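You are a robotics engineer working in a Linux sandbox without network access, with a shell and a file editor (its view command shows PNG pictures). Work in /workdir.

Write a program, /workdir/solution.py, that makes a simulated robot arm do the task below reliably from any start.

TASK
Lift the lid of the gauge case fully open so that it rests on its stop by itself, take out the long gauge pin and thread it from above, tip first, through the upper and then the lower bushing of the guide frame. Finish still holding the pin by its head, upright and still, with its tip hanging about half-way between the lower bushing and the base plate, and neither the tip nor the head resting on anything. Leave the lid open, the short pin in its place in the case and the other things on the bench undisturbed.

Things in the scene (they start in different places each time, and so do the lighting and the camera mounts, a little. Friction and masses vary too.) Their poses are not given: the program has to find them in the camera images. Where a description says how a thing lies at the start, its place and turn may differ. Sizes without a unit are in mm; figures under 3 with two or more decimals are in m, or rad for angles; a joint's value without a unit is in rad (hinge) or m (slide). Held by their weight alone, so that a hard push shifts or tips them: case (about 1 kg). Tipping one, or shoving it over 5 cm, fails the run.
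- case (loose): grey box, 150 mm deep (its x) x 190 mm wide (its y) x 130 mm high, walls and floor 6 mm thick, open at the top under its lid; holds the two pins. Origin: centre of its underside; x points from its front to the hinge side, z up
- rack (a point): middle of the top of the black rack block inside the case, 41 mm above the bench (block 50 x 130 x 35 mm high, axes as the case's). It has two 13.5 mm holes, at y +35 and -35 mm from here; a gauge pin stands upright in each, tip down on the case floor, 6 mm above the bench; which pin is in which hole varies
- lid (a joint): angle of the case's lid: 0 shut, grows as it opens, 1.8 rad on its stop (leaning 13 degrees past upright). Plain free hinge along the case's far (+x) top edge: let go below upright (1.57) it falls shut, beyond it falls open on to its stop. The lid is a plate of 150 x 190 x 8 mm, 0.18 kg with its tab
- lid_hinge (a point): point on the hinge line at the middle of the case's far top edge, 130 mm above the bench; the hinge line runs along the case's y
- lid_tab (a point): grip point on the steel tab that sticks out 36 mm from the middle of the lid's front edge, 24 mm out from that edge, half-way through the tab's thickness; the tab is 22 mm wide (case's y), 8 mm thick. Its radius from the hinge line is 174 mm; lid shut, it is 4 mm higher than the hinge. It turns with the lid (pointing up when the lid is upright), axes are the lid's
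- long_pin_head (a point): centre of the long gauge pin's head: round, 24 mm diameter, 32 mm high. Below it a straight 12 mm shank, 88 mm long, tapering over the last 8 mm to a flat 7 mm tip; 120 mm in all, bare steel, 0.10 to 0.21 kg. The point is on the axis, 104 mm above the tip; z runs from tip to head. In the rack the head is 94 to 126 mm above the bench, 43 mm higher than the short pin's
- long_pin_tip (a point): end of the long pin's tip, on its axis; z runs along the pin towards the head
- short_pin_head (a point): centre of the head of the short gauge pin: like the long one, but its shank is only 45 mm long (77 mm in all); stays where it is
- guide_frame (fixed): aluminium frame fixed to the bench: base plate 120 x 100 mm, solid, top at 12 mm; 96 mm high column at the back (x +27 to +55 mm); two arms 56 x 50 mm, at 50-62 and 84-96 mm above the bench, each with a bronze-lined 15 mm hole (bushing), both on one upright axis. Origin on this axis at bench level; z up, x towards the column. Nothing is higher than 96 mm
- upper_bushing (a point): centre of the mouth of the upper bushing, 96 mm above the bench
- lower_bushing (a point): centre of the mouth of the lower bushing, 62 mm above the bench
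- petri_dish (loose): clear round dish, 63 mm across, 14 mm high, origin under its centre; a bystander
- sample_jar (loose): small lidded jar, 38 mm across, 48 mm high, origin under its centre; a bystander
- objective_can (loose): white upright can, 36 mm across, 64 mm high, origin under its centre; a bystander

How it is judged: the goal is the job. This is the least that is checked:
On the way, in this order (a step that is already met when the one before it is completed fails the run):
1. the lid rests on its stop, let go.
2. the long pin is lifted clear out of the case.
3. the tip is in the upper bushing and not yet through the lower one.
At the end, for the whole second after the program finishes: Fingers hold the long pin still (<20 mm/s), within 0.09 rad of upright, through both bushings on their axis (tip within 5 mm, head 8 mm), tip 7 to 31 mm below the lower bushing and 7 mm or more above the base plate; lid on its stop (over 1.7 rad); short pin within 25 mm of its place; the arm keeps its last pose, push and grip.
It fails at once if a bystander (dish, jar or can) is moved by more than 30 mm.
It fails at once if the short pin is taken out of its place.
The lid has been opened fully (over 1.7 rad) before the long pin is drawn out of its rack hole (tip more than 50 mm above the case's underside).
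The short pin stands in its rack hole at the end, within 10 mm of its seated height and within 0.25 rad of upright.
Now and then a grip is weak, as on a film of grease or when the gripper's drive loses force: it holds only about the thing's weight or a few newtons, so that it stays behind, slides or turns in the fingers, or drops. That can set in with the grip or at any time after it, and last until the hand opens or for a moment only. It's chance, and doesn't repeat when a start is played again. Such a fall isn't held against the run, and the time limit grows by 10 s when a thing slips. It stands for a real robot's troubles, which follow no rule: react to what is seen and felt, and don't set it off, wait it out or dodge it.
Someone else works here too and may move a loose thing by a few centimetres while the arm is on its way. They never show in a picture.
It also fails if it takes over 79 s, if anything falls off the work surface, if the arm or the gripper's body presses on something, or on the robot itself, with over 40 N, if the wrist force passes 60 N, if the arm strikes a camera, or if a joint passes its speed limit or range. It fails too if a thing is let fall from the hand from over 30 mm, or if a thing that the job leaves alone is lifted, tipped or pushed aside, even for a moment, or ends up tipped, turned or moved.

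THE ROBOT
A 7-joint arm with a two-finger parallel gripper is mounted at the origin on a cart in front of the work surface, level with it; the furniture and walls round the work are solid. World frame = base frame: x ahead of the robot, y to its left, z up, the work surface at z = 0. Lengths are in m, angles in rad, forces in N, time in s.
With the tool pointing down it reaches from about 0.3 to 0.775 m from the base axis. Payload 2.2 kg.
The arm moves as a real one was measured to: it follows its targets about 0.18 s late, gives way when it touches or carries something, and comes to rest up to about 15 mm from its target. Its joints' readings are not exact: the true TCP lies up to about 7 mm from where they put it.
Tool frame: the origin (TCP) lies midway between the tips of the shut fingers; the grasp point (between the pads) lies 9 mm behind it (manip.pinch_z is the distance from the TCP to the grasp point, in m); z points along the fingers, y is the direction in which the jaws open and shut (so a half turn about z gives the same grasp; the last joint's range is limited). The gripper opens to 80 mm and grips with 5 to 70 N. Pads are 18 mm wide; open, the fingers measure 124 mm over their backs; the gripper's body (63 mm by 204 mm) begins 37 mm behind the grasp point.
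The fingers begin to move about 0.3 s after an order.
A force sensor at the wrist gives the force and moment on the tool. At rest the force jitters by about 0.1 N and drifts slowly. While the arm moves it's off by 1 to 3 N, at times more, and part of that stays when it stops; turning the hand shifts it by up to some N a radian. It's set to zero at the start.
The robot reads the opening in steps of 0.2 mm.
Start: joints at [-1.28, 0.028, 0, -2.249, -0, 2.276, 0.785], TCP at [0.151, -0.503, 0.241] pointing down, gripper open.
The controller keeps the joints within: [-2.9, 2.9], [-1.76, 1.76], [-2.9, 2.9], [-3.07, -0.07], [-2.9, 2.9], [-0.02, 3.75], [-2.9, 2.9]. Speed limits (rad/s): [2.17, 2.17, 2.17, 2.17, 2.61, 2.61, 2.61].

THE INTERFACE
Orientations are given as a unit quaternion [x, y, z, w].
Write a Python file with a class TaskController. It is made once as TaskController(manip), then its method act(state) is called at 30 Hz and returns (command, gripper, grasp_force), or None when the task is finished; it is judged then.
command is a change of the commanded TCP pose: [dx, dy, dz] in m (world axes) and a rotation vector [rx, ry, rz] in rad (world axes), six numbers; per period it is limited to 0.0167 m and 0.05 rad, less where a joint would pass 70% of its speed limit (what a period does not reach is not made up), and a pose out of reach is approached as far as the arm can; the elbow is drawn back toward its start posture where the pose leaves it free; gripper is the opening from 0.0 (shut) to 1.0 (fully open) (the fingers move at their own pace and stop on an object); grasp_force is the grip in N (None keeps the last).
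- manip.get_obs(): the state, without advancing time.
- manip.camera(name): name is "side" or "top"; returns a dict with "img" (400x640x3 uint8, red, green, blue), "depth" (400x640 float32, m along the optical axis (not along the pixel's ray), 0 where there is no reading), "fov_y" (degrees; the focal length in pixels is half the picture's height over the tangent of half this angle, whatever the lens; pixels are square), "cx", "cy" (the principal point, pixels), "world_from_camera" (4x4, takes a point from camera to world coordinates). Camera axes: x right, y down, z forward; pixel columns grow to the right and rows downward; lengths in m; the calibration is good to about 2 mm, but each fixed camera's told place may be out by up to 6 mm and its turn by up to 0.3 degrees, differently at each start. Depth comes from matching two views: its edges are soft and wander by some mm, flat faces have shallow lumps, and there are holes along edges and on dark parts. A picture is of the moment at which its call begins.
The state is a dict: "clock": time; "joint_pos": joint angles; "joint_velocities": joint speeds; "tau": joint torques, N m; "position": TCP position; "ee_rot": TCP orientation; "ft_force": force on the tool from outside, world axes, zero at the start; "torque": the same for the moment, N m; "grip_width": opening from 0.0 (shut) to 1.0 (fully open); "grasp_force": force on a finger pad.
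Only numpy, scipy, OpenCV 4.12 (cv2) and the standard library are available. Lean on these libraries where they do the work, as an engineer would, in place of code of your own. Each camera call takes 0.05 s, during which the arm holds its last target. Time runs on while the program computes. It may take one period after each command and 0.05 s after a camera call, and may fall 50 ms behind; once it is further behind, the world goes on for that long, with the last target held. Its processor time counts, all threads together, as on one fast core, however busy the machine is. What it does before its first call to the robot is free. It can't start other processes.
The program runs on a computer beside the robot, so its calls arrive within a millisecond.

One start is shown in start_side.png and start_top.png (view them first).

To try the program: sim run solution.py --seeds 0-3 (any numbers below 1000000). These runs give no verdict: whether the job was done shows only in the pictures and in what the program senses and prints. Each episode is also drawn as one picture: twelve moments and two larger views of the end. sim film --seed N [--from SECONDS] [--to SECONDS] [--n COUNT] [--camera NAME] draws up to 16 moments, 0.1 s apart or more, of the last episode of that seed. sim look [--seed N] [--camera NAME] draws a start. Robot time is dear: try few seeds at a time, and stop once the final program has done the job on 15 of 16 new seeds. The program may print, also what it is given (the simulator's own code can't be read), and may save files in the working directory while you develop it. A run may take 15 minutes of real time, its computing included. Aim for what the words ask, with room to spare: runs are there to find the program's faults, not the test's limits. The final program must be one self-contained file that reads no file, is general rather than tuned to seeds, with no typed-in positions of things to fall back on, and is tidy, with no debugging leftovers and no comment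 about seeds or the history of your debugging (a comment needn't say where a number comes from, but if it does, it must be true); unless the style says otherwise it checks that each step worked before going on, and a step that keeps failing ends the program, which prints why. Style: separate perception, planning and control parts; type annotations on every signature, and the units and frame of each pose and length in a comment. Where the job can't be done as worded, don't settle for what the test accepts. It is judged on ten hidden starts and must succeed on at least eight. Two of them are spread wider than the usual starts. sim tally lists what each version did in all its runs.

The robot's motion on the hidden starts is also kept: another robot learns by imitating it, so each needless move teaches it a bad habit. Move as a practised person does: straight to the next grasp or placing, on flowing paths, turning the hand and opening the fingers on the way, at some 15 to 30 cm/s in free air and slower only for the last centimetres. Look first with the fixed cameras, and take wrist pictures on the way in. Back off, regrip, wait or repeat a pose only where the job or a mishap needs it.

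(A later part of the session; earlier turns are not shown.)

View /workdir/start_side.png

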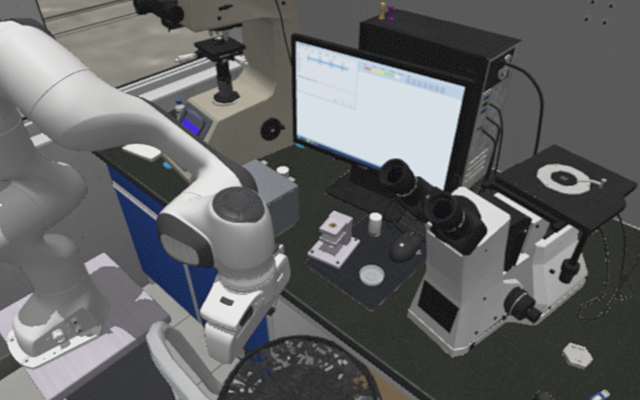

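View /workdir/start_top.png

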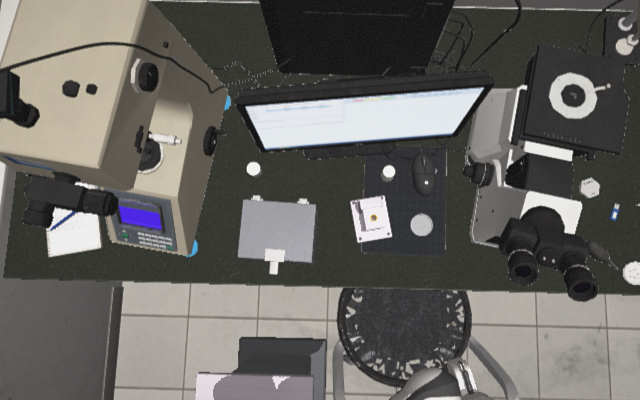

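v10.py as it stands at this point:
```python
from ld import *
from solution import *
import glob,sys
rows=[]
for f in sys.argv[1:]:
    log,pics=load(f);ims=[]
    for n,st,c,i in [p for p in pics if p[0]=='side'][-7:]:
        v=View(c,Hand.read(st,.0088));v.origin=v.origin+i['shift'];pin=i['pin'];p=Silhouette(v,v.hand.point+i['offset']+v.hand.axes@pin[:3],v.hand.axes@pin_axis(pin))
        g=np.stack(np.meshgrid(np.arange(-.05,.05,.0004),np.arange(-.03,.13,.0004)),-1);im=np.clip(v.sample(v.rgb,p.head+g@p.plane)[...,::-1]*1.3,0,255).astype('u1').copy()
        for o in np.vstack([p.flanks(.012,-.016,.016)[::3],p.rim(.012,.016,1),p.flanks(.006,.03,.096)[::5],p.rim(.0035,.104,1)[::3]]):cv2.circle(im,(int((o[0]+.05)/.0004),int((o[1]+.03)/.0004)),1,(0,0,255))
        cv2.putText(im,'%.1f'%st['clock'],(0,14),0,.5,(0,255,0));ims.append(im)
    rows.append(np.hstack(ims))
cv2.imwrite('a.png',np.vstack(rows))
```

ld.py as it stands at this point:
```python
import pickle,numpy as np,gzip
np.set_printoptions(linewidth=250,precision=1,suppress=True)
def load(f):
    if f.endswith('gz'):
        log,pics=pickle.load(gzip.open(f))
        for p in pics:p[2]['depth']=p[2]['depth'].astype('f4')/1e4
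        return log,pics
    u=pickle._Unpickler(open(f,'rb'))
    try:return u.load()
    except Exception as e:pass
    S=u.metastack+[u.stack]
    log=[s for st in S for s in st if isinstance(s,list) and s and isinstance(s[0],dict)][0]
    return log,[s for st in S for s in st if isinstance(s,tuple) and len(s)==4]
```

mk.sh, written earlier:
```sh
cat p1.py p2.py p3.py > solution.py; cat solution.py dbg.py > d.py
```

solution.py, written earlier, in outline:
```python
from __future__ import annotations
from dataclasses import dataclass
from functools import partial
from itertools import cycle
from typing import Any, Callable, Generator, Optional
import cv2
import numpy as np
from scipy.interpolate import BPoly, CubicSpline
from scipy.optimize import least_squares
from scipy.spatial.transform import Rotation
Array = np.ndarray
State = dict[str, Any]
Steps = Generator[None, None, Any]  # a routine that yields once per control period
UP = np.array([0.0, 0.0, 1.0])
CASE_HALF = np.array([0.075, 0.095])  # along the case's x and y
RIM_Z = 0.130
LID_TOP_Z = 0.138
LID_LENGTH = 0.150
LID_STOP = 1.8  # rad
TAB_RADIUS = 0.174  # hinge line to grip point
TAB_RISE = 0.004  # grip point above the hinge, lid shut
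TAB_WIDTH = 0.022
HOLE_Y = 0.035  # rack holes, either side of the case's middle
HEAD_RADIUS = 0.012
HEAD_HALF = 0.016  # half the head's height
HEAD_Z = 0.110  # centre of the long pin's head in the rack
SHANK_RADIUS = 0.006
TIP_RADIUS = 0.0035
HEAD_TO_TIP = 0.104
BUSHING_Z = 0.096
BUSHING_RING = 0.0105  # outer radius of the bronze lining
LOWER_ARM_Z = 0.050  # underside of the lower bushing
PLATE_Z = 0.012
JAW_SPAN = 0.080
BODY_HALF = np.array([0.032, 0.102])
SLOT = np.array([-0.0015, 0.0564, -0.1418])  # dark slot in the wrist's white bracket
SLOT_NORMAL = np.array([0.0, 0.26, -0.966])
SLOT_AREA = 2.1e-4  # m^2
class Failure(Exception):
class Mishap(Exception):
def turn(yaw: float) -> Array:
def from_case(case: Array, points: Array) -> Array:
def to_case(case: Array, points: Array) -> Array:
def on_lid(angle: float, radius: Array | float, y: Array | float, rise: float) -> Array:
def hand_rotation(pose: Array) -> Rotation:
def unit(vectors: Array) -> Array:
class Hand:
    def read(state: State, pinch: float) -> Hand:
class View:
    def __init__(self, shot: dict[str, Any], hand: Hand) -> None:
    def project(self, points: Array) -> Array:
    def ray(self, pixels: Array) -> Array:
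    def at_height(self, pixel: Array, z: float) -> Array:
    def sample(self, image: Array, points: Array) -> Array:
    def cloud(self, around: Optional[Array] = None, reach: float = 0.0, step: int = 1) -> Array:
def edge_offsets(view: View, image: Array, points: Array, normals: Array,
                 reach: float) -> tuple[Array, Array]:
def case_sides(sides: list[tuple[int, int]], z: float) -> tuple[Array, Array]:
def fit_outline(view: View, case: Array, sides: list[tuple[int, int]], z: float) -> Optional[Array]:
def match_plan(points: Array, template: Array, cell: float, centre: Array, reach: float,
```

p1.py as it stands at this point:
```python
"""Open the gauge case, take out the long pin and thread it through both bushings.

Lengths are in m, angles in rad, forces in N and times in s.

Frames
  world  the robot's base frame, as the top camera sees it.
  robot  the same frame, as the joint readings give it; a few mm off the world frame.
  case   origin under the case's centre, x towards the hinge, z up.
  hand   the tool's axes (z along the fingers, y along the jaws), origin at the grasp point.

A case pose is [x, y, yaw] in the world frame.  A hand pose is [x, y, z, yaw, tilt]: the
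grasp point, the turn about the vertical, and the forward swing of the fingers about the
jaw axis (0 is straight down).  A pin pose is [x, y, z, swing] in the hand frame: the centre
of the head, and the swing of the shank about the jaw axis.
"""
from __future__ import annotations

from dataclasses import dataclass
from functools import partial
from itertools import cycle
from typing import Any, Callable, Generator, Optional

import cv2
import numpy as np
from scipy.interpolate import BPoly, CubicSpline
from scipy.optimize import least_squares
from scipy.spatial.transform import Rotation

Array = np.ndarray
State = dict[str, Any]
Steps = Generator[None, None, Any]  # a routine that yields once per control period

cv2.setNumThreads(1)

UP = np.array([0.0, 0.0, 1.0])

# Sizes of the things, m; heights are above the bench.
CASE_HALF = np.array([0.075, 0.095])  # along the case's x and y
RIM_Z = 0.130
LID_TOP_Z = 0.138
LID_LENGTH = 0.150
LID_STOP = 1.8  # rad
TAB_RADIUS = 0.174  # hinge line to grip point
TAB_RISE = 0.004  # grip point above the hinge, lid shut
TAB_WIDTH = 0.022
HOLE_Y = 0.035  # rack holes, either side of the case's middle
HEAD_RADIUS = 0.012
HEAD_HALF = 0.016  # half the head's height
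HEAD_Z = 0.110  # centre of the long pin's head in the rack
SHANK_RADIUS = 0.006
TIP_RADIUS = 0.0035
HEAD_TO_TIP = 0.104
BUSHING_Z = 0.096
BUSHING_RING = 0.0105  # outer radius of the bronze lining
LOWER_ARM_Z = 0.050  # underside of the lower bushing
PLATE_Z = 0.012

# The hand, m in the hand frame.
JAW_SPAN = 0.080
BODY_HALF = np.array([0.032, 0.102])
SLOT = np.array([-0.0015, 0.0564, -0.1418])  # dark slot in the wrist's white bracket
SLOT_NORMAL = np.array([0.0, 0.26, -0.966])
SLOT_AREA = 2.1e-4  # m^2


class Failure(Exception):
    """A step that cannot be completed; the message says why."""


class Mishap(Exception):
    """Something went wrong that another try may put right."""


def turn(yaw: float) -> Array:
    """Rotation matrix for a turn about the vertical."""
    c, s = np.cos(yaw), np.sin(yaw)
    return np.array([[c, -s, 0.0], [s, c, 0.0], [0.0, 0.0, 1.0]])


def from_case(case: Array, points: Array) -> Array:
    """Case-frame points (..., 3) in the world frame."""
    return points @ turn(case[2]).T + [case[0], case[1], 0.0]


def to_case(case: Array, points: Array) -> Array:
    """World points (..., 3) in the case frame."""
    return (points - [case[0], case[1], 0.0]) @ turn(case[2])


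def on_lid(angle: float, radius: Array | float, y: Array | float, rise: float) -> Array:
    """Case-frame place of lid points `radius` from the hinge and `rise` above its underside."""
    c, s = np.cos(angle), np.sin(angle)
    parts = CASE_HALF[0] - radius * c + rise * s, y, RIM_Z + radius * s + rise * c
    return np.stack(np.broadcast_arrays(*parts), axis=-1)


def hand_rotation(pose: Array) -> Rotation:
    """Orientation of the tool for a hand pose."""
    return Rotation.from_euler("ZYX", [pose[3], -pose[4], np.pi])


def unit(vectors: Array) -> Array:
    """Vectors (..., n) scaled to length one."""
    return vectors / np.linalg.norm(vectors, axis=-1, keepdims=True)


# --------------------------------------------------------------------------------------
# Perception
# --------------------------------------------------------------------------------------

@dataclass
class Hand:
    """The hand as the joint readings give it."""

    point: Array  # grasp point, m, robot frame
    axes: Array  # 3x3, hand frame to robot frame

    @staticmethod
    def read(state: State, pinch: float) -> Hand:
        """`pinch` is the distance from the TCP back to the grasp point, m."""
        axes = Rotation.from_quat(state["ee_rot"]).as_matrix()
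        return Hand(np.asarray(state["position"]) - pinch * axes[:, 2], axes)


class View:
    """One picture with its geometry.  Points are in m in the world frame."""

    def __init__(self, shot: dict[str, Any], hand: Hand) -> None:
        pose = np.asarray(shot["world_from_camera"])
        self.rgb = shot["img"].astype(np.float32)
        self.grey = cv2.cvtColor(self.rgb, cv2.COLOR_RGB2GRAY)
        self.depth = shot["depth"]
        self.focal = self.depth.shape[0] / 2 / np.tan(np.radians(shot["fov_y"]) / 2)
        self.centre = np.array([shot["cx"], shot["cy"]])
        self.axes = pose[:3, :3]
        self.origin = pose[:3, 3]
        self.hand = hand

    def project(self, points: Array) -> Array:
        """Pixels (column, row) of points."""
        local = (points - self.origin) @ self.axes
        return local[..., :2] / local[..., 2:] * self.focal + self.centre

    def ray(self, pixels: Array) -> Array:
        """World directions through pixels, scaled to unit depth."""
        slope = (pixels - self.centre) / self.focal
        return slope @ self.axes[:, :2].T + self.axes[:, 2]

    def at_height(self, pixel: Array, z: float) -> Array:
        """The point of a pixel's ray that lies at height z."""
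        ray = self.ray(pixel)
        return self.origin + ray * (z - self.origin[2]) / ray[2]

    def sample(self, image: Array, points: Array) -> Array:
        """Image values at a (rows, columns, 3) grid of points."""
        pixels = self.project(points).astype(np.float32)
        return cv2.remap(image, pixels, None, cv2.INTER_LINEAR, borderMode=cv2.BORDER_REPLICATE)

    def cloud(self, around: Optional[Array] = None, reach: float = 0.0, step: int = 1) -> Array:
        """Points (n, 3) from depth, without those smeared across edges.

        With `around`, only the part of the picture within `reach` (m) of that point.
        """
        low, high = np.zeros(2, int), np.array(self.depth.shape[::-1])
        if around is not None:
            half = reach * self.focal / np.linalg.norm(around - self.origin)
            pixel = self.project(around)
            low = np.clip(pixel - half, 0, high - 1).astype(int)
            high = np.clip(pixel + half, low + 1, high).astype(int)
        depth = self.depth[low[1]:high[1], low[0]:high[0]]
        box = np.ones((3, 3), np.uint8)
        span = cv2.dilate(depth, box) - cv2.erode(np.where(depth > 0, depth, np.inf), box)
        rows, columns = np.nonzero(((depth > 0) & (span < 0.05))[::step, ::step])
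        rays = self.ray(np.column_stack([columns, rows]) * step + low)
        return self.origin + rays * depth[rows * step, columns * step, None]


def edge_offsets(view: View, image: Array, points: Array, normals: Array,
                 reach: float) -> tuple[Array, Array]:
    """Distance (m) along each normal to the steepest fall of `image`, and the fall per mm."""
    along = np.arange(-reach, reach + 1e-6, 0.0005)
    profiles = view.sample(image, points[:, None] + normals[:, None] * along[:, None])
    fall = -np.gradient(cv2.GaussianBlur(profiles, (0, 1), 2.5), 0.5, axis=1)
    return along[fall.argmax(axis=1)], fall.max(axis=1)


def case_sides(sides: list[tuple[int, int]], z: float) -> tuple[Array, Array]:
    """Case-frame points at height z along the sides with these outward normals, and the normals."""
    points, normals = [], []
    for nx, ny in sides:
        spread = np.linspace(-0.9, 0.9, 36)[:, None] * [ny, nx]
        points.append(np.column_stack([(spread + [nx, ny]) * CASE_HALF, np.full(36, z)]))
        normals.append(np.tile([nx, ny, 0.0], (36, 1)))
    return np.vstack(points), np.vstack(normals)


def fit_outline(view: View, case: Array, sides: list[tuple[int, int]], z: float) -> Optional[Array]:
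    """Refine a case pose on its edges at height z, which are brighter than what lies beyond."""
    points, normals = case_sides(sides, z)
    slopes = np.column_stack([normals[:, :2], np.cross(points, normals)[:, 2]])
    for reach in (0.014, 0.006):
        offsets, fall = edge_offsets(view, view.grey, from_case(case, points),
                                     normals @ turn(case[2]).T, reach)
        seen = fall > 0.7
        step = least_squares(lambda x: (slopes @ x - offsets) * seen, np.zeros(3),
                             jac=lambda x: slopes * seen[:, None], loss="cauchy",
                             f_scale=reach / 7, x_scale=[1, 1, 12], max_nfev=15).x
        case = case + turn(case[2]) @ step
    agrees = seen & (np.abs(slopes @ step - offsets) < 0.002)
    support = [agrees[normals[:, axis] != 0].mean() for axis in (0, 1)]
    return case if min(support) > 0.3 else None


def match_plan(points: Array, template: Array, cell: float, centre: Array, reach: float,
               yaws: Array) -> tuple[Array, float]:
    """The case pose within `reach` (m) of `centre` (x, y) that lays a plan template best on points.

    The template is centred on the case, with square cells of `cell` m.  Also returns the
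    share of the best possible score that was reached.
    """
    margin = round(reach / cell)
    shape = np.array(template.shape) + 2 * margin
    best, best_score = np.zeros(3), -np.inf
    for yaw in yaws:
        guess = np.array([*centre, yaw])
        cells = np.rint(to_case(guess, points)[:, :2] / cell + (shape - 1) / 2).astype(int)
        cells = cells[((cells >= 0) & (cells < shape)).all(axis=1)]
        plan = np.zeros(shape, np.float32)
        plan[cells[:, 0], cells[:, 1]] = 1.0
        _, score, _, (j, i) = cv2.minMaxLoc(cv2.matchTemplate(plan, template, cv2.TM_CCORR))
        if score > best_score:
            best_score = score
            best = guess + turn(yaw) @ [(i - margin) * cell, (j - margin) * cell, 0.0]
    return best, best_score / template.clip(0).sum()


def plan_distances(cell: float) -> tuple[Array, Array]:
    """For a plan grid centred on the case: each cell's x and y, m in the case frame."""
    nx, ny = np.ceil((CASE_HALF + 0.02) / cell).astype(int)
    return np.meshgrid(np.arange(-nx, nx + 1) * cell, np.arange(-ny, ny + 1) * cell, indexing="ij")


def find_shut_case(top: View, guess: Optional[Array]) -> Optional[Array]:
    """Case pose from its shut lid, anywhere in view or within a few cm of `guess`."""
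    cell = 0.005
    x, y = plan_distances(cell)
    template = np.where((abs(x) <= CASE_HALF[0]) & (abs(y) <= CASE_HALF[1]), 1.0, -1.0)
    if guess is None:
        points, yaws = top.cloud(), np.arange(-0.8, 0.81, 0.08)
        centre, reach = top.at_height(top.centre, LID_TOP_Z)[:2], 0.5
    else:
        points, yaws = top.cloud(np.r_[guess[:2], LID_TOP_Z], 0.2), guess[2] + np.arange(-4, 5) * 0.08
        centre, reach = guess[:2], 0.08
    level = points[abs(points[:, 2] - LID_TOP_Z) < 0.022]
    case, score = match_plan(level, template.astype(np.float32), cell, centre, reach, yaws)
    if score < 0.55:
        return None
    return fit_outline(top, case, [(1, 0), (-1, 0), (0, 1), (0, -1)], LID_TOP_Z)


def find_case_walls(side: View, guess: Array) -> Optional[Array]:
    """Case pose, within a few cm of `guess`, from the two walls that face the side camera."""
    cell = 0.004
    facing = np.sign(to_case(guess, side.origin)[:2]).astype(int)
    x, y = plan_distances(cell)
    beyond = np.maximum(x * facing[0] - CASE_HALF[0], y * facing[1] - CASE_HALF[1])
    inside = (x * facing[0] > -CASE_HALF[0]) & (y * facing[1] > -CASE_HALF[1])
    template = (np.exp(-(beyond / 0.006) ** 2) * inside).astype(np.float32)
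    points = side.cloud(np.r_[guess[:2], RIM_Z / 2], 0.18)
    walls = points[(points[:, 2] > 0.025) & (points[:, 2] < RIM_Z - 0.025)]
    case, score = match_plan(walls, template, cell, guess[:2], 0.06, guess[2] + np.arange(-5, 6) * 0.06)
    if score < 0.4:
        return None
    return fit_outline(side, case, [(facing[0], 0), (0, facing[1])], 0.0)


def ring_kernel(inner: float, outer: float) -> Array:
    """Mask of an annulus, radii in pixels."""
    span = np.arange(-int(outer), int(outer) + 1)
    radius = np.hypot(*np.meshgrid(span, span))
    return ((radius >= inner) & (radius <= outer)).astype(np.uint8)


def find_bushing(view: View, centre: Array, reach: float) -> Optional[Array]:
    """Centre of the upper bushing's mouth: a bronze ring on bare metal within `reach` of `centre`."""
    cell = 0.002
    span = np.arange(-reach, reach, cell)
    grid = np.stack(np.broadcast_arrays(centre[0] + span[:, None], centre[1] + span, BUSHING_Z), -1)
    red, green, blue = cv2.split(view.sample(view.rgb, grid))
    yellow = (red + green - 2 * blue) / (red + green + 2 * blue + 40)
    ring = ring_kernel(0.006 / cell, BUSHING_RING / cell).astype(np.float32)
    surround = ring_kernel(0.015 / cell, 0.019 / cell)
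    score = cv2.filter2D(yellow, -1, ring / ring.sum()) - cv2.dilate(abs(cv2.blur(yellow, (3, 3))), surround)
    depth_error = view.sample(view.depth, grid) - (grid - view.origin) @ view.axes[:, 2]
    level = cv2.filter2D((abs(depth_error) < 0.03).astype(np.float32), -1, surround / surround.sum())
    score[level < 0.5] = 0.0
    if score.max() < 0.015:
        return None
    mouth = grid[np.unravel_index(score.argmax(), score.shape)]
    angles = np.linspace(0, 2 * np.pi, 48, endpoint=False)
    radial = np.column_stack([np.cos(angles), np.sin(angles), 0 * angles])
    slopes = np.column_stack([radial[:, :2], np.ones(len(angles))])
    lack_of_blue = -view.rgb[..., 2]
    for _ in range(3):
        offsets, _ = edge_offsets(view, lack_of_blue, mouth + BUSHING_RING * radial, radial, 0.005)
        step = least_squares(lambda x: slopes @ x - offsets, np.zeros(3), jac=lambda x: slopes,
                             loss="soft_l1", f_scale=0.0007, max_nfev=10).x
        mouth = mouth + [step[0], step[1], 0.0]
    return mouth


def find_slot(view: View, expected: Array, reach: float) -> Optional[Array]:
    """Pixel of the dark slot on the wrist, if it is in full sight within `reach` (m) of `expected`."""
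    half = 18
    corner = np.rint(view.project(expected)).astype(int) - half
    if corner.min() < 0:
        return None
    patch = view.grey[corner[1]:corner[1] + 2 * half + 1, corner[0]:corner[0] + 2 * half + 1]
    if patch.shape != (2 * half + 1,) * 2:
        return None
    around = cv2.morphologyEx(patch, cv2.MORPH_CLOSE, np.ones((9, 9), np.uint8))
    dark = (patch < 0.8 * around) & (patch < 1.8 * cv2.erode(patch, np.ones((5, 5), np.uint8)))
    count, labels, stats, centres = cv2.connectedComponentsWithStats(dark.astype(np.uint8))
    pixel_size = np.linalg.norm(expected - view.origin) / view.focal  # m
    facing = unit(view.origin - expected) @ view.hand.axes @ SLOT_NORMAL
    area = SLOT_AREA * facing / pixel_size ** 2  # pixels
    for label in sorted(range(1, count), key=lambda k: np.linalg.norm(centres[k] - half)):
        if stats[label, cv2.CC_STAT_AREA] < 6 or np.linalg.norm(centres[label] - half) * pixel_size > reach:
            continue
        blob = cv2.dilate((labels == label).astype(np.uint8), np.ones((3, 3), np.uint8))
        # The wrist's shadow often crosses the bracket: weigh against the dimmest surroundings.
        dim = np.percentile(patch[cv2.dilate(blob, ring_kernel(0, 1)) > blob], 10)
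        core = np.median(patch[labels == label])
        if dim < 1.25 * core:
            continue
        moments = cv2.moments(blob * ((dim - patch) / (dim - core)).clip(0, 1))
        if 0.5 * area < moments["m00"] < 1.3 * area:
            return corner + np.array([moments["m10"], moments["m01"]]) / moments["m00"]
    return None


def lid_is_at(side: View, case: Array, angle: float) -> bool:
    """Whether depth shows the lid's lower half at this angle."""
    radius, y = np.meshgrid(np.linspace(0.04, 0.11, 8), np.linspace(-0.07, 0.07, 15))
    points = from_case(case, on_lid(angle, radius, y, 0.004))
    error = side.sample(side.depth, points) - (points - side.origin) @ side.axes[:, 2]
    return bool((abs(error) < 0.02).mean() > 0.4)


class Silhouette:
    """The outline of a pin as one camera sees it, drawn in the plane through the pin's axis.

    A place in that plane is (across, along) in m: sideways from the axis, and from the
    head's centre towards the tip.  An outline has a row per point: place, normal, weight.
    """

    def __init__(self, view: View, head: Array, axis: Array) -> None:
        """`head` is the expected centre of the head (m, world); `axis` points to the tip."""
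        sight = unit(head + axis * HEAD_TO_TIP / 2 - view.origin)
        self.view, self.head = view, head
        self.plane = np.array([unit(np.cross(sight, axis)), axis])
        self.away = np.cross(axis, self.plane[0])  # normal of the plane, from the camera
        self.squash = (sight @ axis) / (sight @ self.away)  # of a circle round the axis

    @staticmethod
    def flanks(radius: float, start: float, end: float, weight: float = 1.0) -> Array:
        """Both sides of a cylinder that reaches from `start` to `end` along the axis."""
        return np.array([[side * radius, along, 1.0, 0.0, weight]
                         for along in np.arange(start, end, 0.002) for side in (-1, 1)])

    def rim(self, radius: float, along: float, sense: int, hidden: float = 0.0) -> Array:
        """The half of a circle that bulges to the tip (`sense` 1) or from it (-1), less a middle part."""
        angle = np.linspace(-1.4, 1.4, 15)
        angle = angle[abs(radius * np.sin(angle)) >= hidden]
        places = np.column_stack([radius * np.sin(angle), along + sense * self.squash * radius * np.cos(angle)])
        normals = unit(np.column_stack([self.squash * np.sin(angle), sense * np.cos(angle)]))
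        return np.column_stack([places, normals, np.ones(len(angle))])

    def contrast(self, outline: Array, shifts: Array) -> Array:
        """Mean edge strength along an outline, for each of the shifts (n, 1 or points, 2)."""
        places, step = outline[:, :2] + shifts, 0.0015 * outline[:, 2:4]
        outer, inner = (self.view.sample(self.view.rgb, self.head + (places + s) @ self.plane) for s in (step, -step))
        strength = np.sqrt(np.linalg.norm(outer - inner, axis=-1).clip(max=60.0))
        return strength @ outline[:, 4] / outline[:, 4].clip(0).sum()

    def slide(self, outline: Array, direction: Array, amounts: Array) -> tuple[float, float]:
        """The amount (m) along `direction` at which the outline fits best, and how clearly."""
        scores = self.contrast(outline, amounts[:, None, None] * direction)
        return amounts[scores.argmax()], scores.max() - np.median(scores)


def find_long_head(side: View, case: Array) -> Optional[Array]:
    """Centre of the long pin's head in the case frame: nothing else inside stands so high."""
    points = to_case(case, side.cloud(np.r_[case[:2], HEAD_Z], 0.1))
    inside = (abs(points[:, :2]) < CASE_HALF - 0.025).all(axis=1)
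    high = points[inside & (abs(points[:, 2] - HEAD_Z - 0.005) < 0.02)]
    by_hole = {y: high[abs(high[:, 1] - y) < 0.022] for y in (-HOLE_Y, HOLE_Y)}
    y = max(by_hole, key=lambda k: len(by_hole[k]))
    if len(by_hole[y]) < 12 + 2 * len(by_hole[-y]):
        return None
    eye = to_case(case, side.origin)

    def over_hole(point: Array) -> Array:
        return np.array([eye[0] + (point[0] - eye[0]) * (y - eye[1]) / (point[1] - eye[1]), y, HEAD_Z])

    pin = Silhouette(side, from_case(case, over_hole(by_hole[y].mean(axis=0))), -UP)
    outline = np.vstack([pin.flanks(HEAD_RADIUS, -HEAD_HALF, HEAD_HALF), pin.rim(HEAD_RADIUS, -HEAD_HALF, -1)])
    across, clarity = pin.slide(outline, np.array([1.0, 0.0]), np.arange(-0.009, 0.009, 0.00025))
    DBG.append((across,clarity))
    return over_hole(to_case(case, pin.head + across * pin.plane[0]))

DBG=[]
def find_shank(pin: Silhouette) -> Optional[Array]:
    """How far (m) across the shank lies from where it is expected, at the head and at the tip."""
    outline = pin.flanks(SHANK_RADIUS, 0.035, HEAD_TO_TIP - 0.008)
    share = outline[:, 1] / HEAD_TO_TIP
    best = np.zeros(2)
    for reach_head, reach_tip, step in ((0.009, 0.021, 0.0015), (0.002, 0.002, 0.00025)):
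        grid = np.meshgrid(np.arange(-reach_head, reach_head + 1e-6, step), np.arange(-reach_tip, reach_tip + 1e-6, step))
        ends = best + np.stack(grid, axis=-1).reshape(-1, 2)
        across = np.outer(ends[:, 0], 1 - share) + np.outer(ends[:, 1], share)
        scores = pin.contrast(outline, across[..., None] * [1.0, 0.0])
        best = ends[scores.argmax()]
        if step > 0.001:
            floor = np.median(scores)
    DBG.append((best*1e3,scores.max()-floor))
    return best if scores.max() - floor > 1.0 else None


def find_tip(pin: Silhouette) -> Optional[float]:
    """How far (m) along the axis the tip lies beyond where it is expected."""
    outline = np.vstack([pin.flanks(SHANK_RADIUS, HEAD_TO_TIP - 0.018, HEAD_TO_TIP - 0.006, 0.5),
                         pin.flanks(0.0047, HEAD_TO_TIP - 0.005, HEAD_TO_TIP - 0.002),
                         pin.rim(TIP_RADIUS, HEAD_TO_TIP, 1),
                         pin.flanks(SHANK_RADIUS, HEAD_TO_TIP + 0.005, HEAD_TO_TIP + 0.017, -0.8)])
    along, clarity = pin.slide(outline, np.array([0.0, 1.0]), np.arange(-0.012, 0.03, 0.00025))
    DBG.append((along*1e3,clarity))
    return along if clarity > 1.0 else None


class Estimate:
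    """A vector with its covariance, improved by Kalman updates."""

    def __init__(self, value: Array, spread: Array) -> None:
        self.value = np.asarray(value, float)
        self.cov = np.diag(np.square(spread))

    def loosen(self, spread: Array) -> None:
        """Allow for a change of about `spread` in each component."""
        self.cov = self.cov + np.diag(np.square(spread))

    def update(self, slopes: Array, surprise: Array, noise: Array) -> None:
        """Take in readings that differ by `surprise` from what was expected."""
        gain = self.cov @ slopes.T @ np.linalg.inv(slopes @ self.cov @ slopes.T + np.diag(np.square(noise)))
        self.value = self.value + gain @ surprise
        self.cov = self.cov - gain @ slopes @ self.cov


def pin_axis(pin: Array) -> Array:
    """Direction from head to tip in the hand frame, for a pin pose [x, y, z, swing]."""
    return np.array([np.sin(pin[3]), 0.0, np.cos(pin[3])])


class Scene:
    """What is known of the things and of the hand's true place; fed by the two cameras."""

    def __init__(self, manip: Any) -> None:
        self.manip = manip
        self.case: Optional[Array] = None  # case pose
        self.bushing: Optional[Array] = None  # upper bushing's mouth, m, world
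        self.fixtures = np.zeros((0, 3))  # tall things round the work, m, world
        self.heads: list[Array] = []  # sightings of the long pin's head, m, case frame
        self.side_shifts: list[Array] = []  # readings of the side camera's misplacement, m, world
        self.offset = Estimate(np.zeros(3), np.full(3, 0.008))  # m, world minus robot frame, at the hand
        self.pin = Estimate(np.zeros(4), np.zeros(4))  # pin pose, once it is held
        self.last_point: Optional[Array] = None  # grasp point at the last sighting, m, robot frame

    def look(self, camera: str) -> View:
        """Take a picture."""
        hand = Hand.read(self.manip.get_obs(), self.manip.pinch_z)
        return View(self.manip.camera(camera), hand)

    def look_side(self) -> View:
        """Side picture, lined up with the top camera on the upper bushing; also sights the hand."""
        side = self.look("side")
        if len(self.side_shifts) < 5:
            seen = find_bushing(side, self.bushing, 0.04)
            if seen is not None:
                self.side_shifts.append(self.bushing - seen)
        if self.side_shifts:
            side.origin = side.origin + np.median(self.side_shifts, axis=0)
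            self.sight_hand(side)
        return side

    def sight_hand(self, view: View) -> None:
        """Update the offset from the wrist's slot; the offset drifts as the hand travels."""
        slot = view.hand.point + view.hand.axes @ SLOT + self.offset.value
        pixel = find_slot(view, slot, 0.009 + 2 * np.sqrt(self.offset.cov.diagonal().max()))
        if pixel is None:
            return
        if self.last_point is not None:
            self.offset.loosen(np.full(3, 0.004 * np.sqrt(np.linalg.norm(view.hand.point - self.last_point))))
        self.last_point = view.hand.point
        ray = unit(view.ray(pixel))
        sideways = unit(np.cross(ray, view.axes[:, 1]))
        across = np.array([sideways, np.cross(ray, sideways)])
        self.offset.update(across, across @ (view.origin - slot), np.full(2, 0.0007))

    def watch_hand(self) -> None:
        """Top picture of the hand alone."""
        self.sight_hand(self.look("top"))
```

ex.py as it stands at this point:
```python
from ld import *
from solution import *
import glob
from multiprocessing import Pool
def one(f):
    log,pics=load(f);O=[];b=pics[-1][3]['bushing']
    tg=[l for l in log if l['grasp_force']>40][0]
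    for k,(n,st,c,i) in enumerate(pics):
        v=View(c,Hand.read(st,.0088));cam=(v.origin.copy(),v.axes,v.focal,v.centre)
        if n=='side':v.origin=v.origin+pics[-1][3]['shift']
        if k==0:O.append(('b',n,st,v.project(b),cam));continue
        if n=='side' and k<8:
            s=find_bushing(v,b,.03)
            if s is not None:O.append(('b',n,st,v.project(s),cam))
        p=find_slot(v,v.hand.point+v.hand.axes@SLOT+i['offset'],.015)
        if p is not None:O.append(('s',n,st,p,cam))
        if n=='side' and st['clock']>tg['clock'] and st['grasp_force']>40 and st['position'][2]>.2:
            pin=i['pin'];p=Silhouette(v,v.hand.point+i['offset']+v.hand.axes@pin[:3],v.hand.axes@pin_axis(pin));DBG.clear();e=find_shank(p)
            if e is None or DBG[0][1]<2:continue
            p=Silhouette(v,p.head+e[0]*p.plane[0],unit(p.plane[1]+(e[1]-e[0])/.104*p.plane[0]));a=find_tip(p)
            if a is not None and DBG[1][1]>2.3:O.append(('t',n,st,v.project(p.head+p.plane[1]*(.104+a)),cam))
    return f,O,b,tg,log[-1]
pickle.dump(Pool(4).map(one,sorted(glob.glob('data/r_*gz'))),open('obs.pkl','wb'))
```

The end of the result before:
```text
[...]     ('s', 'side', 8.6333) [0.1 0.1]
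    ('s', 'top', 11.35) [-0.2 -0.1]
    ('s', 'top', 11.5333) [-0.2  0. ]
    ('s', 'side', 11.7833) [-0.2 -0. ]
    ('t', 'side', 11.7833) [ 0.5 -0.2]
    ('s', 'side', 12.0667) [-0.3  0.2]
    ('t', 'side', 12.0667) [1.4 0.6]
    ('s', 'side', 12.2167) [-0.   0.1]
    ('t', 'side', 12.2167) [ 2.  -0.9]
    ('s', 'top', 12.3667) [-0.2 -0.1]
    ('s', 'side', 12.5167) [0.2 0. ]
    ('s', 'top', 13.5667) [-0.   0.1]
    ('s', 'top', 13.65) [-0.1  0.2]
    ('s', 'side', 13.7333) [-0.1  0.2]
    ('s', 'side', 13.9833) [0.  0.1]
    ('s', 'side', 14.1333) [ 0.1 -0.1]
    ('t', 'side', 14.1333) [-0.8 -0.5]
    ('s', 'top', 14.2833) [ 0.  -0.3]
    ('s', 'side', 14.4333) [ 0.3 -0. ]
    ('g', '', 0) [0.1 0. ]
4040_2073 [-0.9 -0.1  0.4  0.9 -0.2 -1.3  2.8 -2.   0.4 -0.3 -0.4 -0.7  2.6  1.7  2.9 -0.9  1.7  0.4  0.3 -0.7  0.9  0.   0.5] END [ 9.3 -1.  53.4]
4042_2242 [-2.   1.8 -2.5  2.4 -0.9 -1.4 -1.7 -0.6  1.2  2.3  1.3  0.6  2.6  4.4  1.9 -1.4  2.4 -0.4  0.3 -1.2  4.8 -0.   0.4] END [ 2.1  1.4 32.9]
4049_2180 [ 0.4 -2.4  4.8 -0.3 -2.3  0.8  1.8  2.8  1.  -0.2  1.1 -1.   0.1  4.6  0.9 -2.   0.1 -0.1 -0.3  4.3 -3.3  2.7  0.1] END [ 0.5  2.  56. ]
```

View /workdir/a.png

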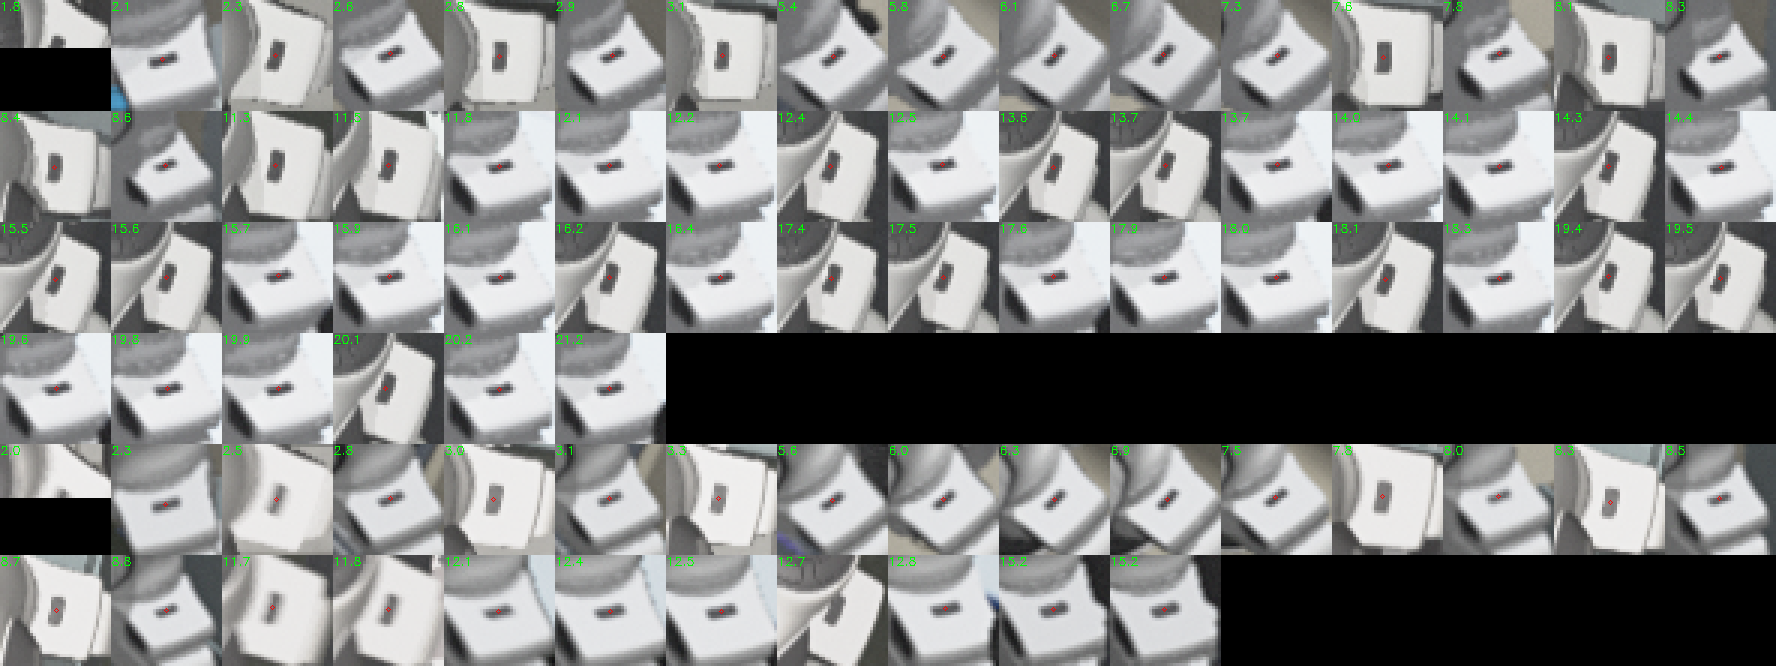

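```bash
cd /workdir; for s in 4 6 7 9; do sed -n "/seed $s: ran/,/data/p" o.txt | grep -E '^seed|^    \[' | cut -c1-200; done; python3 v10.py data/r_4049_2180.gz data/r_3871_2365.gz data/r_4040_2073.gz data/r_3769_2226.gz
```

View /workdir/a.png

```text
seed 4: ran (16.39 s, 0.29 s of it while the program computed)
    [([-0.0, 0.0], 2.3), (-2.5, 2.7)] [ 0.6077 -0.7023 -4.7478  1.0452] [-5.3337  2.3167 -4.7261]
    [([1.0, -0.5], 2.5), (-2.0, 2.9)] [ 0.5671 -1.0792 -5.247   6.3576] [-5.5447  2.4171 -4.9369]
    [([1.7, -1.0], 2.6), (-0.7, 2.2)] [ 0.3347 -1.1701 -5.333  13.8139] [-5.4705  2.2801 -4.9581]
    [] [ 0.3347 -1.1701 -5.333  13.8139] [-5.4705  2.2801 -4.9581]
    [([1.5, -0.5], 2.5), (23.5, 1.8)] [ 0.093  -1.1656 18.0144 18.1853] [-5.4363  2.2551 -4.9399]
seed 6: ran (15.96 s, 0.26 s of it while the program computed)
    [([2.5, 2.3], 1.4), (-5.0, 2.4)] [-1.7608 -0.766  -7.718  -4.6127] [ 0.0569 -1.5436 -2.3441]
    [([3.2, -2.2], 0.8)] [-1.7608 -0.766  -7.718  -4.6127] [-0.0839 -1.5696 -2.6377]
    [([2.2, -3.5], 1.5), (0.5, 2.1)] [-1.7018 -0.8414 -6.8469 16.1116] [-0.0558 -1.6923 -2.7563]
    [] [-1.7018 -0.8414 -6.8469 16.1116] [ 0.4588 -1.3662 -2.9995]
    [([1.5, 0.5], 2.4), (26.8, 1.7)] [-2.1228 -0.9056 19.709  17.6839] [ 0.4031 -1.3515 -3.168 ]
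seed 7: ran (19.39 s, 0.39 s of it while the program computed)
    [([-8.0, -0.7], 0.8)] [-0.1659  0.     -3.8262  1.3157] [ 1.2002  0.0967 -2.3032]
    [([8.0, 8.5], 1.1), (-0.5, 1.1)] [ -6.1734  -0.7217  -4.056  -28.7116] [ 1.1418  0.0541 -2.4637]
    [([1.7, 1.3], 1.6), (-2.0, 2.6)] [ -6.8147  -1.1592  -4.7813 -27.6937] [ 1.2323 -0.0452 -2.448 ]
    [] [ -6.8147  -1.1592  -4.7813 -27.6937] [ 1.2323 -0.0452 -2.448 ]
    [([2.0, -0.2], 1.6), (20.5, 1.1)] [ -7.4174  -1.1813  15.876  -20.7889] [ 1.2594 -0.0577 -2.4292]
seed 9: ran (17.01 s, 0.21 s of it while the program computed)
    [([-1.0, 1.8], 1.7), (-5.7, 1.4)] [ -0.1483  -0.3355  -8.2671 -13.8931] [ 8.0312  2.7886 -4.5452]
    [([-0.3, -2.7], 2.4), (0.5, 2.7)] [ 0.3965 -0.3013 -7.6368 -3.5146] [ 8.0708  2.5851 -4.7907]
    [([-1.0, -0.2], 2.6), (-0.2, 2.3)] [ 0.6743 -0.2952 -7.7082 -4.7915] [ 8.0358  2.5522 -4.8698]
    [] [ 0.6743 -0.2952 -7.7082 -4.7915] [ 7.4681  2.4814 -4.6872]
    [([0.7, -1.2], 2.5), (12.8, 1.4)] [ 0.6886 -0.2636  5.0495  0.5424] [ 7.5867  2.4064 -4.6105]
```

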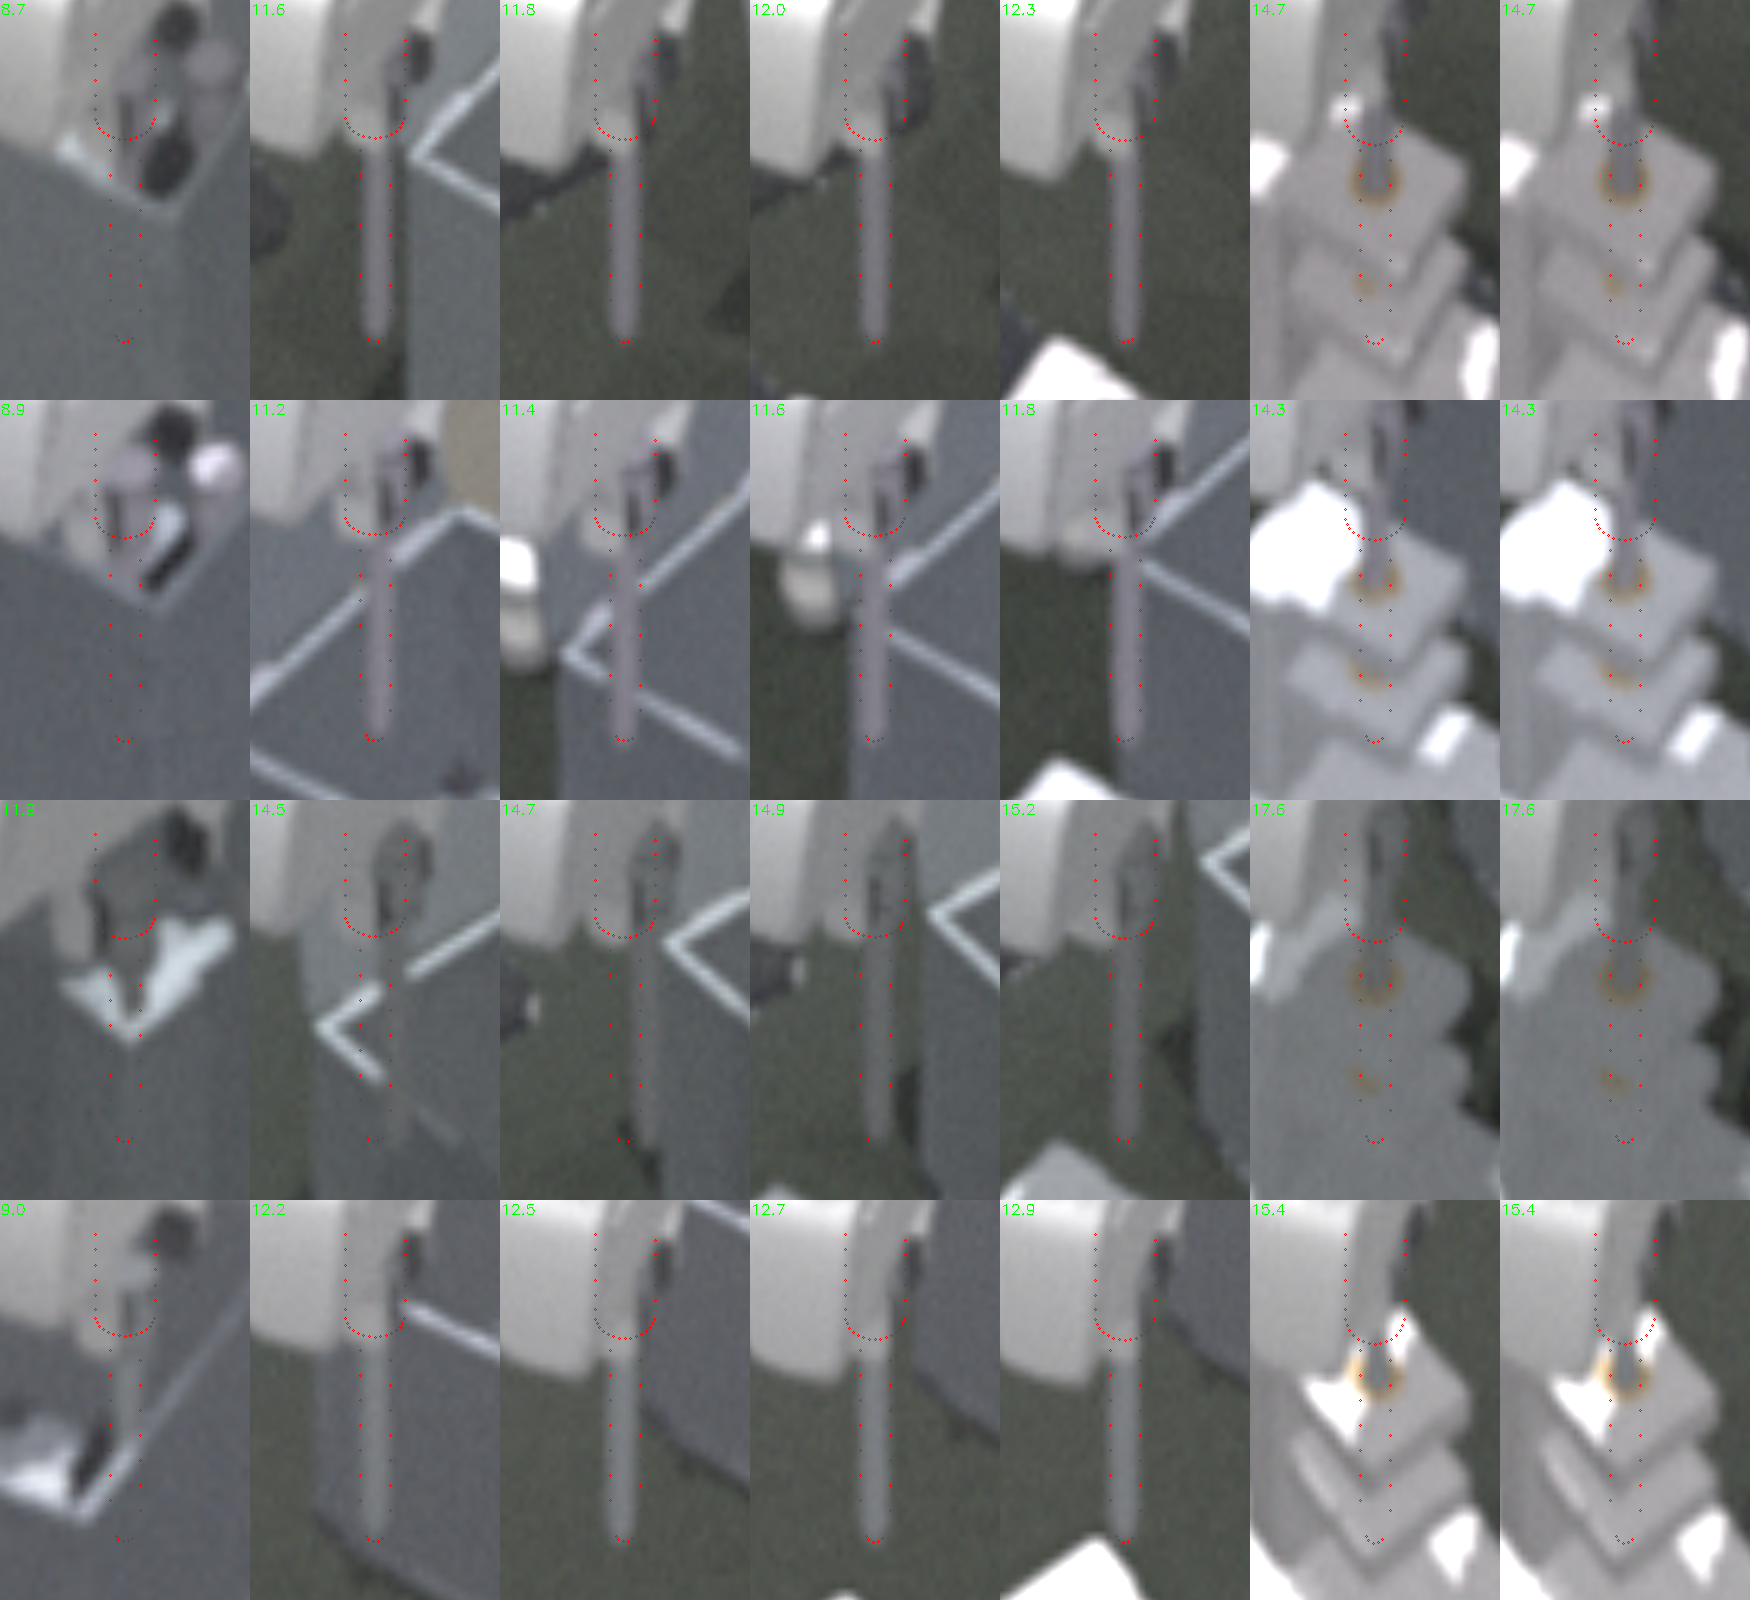

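```bash
cd /workdir; python3 - <<'E'
s=open('p1.py').read()
i=s.index('def find_tip');j=s.index('class Estimate')
s=s[:i]+'''def find_tip(pin: Silhouette) -> Optional[float]:
    """How far (m) along the axis the tip lies beyond where it is expected: where the shank's colour ends."""
    step = 0.0005
    along = np.arange(-0.04, 0.04, step)  # from the expected tip
    across = np.array([-0.013, -0.011, -0.0015, 0.0, 0.0015, 0.011, 0.013])
    places = np.stack(np.meshgrid(across, HEAD_TO_TIP + along), axis=-1)
    strip = pin.view.sample(pin.view.rgb, pin.head + places @ pin.plane)
    middle, behind = strip[:, 2:5].mean(axis=1), strip[:, [0, 1, 5, 6]].mean(axis=1)
    contrast = np.median(middle[along < -0.012], axis=0) - behind
    power = (contrast ** 2).sum(axis=1)
    cover = ((middle - behind) * contrast).sum(axis=1) / (power + 1.0)  # 1 on the shank, 0 past it
    votes = (1 - 2 * abs(cover - 1)).clip(-1) * power / (power + 10.0 ** 2)
    end = np.cumsum(votes).argmax()
    span = round(0.01 / step)
    DBG.append((along[end]*1e3,min(votes[max(end - span,0):end+1].mean(), -votes[end:end + span].mean())))
    if not span <= end < len(along) - span or min(votes[end - span:end].mean(), -votes[end:end + span].mean()) < 0.3:
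        return None
    return along[end] - TIP_BULGE


'''+s[j:]
s=s.replace("SLOT = np.array([-0.0015, 0.0564, -0.1418])","SLOT = np.array([-0.0022, 0.0587, -0.1413])").replace("TIP_RADIUS = 0.0035","TIP_BULGE = 0.0")
open('p1.py','w').write(s)
E
sh mk.sh; cat > t7.py <<'E'
from ld import *
from solution import *
import glob
from multiprocessing import Pool
def one(f):
    log,pics=load(f);o=[]
    for n,st,c,i in pics:
        if n=='side' and st['grasp_force']>40 and st['position'][2]>.19:
            v=View(c,Hand.read(st,.0088));v.origin=v.origin+i['shift'];DBG.clear()
            p=Silhouette(v,v.hand.point+i['offset']+v.hand.axes@[0,0,-.0035],v.hand.axes[:,2]);e=find_shank(p)
            if e is None:o.append('-- (%.1f)'%DBG[0][1]);continue
            p=Silhouette(v,p.head+e[0]*p.plane[0],unit(p.plane[1]+(e[1]-e[0])/.104*p.plane[0]));find_tip(p)
            o.append('%.0f,%.0f(%.1f) %.1f(%.2f)'%(*DBG[0][0],DBG[0][1],*DBG[1]))
    return f[7:16]+'  '+' | '.join(o[:8])
print('\n'.join(Pool(4).map(one,sorted(glob.glob('data/r_*gz')))))
log,pics=load('data/r_3769_2226.gz');n,st,c,i=pics[0];P=View(c,Hand.read(st,.0088)).cloud();P=P[P[:,2]>.14]
A=np.full((500,600,3),255,'u1');B=A.copy()
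for p in P[(P[:,1]>.05)&(P[:,1]<.22)&(P[:,2]<.46)]:
    col=cv2.applyColorMap(np.array([[np.clip((p[1]-.12)*2550,0,255)]],'u1'),cv2.COLORMAP_TURBO)[0,0].tolist();cv2.circle(A,(int((p[0]-.5)*2000),int((.46-p[2])*1500)),2,col,-1)
for p in P[(P[:,1]>-.1)&(P[:,1]<.22)&(P[:,2]<.46)]:
    col=cv2.applyColorMap(np.array([[np.clip((p[2]-.14)*800,0,255)]],'u1'),cv2.COLORMAP_TURBO)[0,0].tolist();cv2.circle(B,(int((p[0]-.5)*2000),int((.22-p[1])*2000)),2,col,-1)
cv2.imwrite('a.png',np.hstack([A,B]))
E
python3 t7.py
```

View /workdir/a.png

```text
3769_2226  -2,1(1.7) -1.0(0.32) | -1,-1(2.4) -1.5(0.65) | -1,-0(2.6) -2.0(0.68) | 0,-2(2.6) -4.5(0.16)
3782_2114  -- (0.8) | -0,1(2.6) -1.0(0.69) | -1,1(2.6) -1.5(0.71) | -0,1(2.7) -2.0(0.61)
3791_2220  3,5(3.0) 1.0(0.67) | 5,4(3.4) 0.5(0.60) | 4,6(3.2) 0.0(0.69) | 4,6(3.4) -0.5(0.73)
3793_2178  -- (1.0) | 3,0(1.7) 1.0(0.48) | 3,0(1.5) 1.5(0.56) | 3,-0(1.7) -3.0(0.64)
3802_2193  1,1(2.3) -3.0(0.69) | -1,-1(3.0) -3.0(0.66) | -2,-1(3.2) -3.0(0.68) | -1,-0(3.3) -3.0(0.68)
3828_2334  2,1(2.0) -1.0(0.64) | -1,-2(2.5) -2.0(0.66) | -2,-0(2.7) -2.0(0.57) | 0,-2(2.7) -4.5(0.68)
3839_2256  1,1(2.5) -1.0(0.69) | -0,-2(2.5) -0.5(0.74) | 1,-2(2.6) 0.0(0.65) | -0,-0(2.6) -3.5(0.63)
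3871_2365  3,2(1.4) -0.5(0.68) | -- (0.8) | 3,-1(1.6) 1.0(0.18) | 3,1(2.4) 1.0(0.36)
3890_2237  1,-3(1.1) -2.0(0.40) | -- (0.8) | -- (0.6) | -4,-2(2.0) -4.5(0.71) | -0,-2(2.4) -3.0(0.70)
3919_2215  -1,1(1.1) -1.0(0.64) | 1,0(2.1) 0.0(0.70) | 1,-0(2.6) 0.0(0.71) | 2,-1(2.5) 2.5(0.32)
4027_2162  -- (0.7) | 2,3(1.5) 32.0(0.16) | 4,3(2.6) 1.5(0.69) | 4,2(3.0) 1.0(0.65) | 5,3(2.6) 0.0(0.30)
4029_2055  -4,1(1.2) -0.5(0.49) | 0,-2(1.6) 0.0(0.69) | 0,1(2.9) -0.5(0.75) | 1,1(3.1) -0.5(0.71) | 1,0(2.9) -8.0(0.12)
4031_2319  1,1(2.9) 0.5(0.69) | 2,1(3.2) -0.5(0.71) | 3,1(3.6) -1.0(0.66) | 2,5(3.3) -2.0(0.60) | -0,6(2.6) 27.0(0.44) | 3,3(3.5) -1.0(0.08) | 4,4(3.5) 0.0(0.65) | 3,4(3.3) -0.5(0.60)
4040_2073  -- (0.8) | 8,9(1.1) 2.0(0.64) | 7,10(2.0) 5.0(0.64) | 8,9(1.9) 4.0(0.55)
4042_2242  -- (0.7) | -- (0.7) | 2,1(2.1) 1.0(0.65) | 2,2(2.3) 1.0(0.68) | -0,5(1.9) 1.0(0.56)
4049_2180  0,1(2.3) 0.0(0.72) | 1,-1(2.5) -1.5(0.65) | 1,-2(2.6) -1.0(0.60) | 2,-2(2.5) -1.0(0.61)
```

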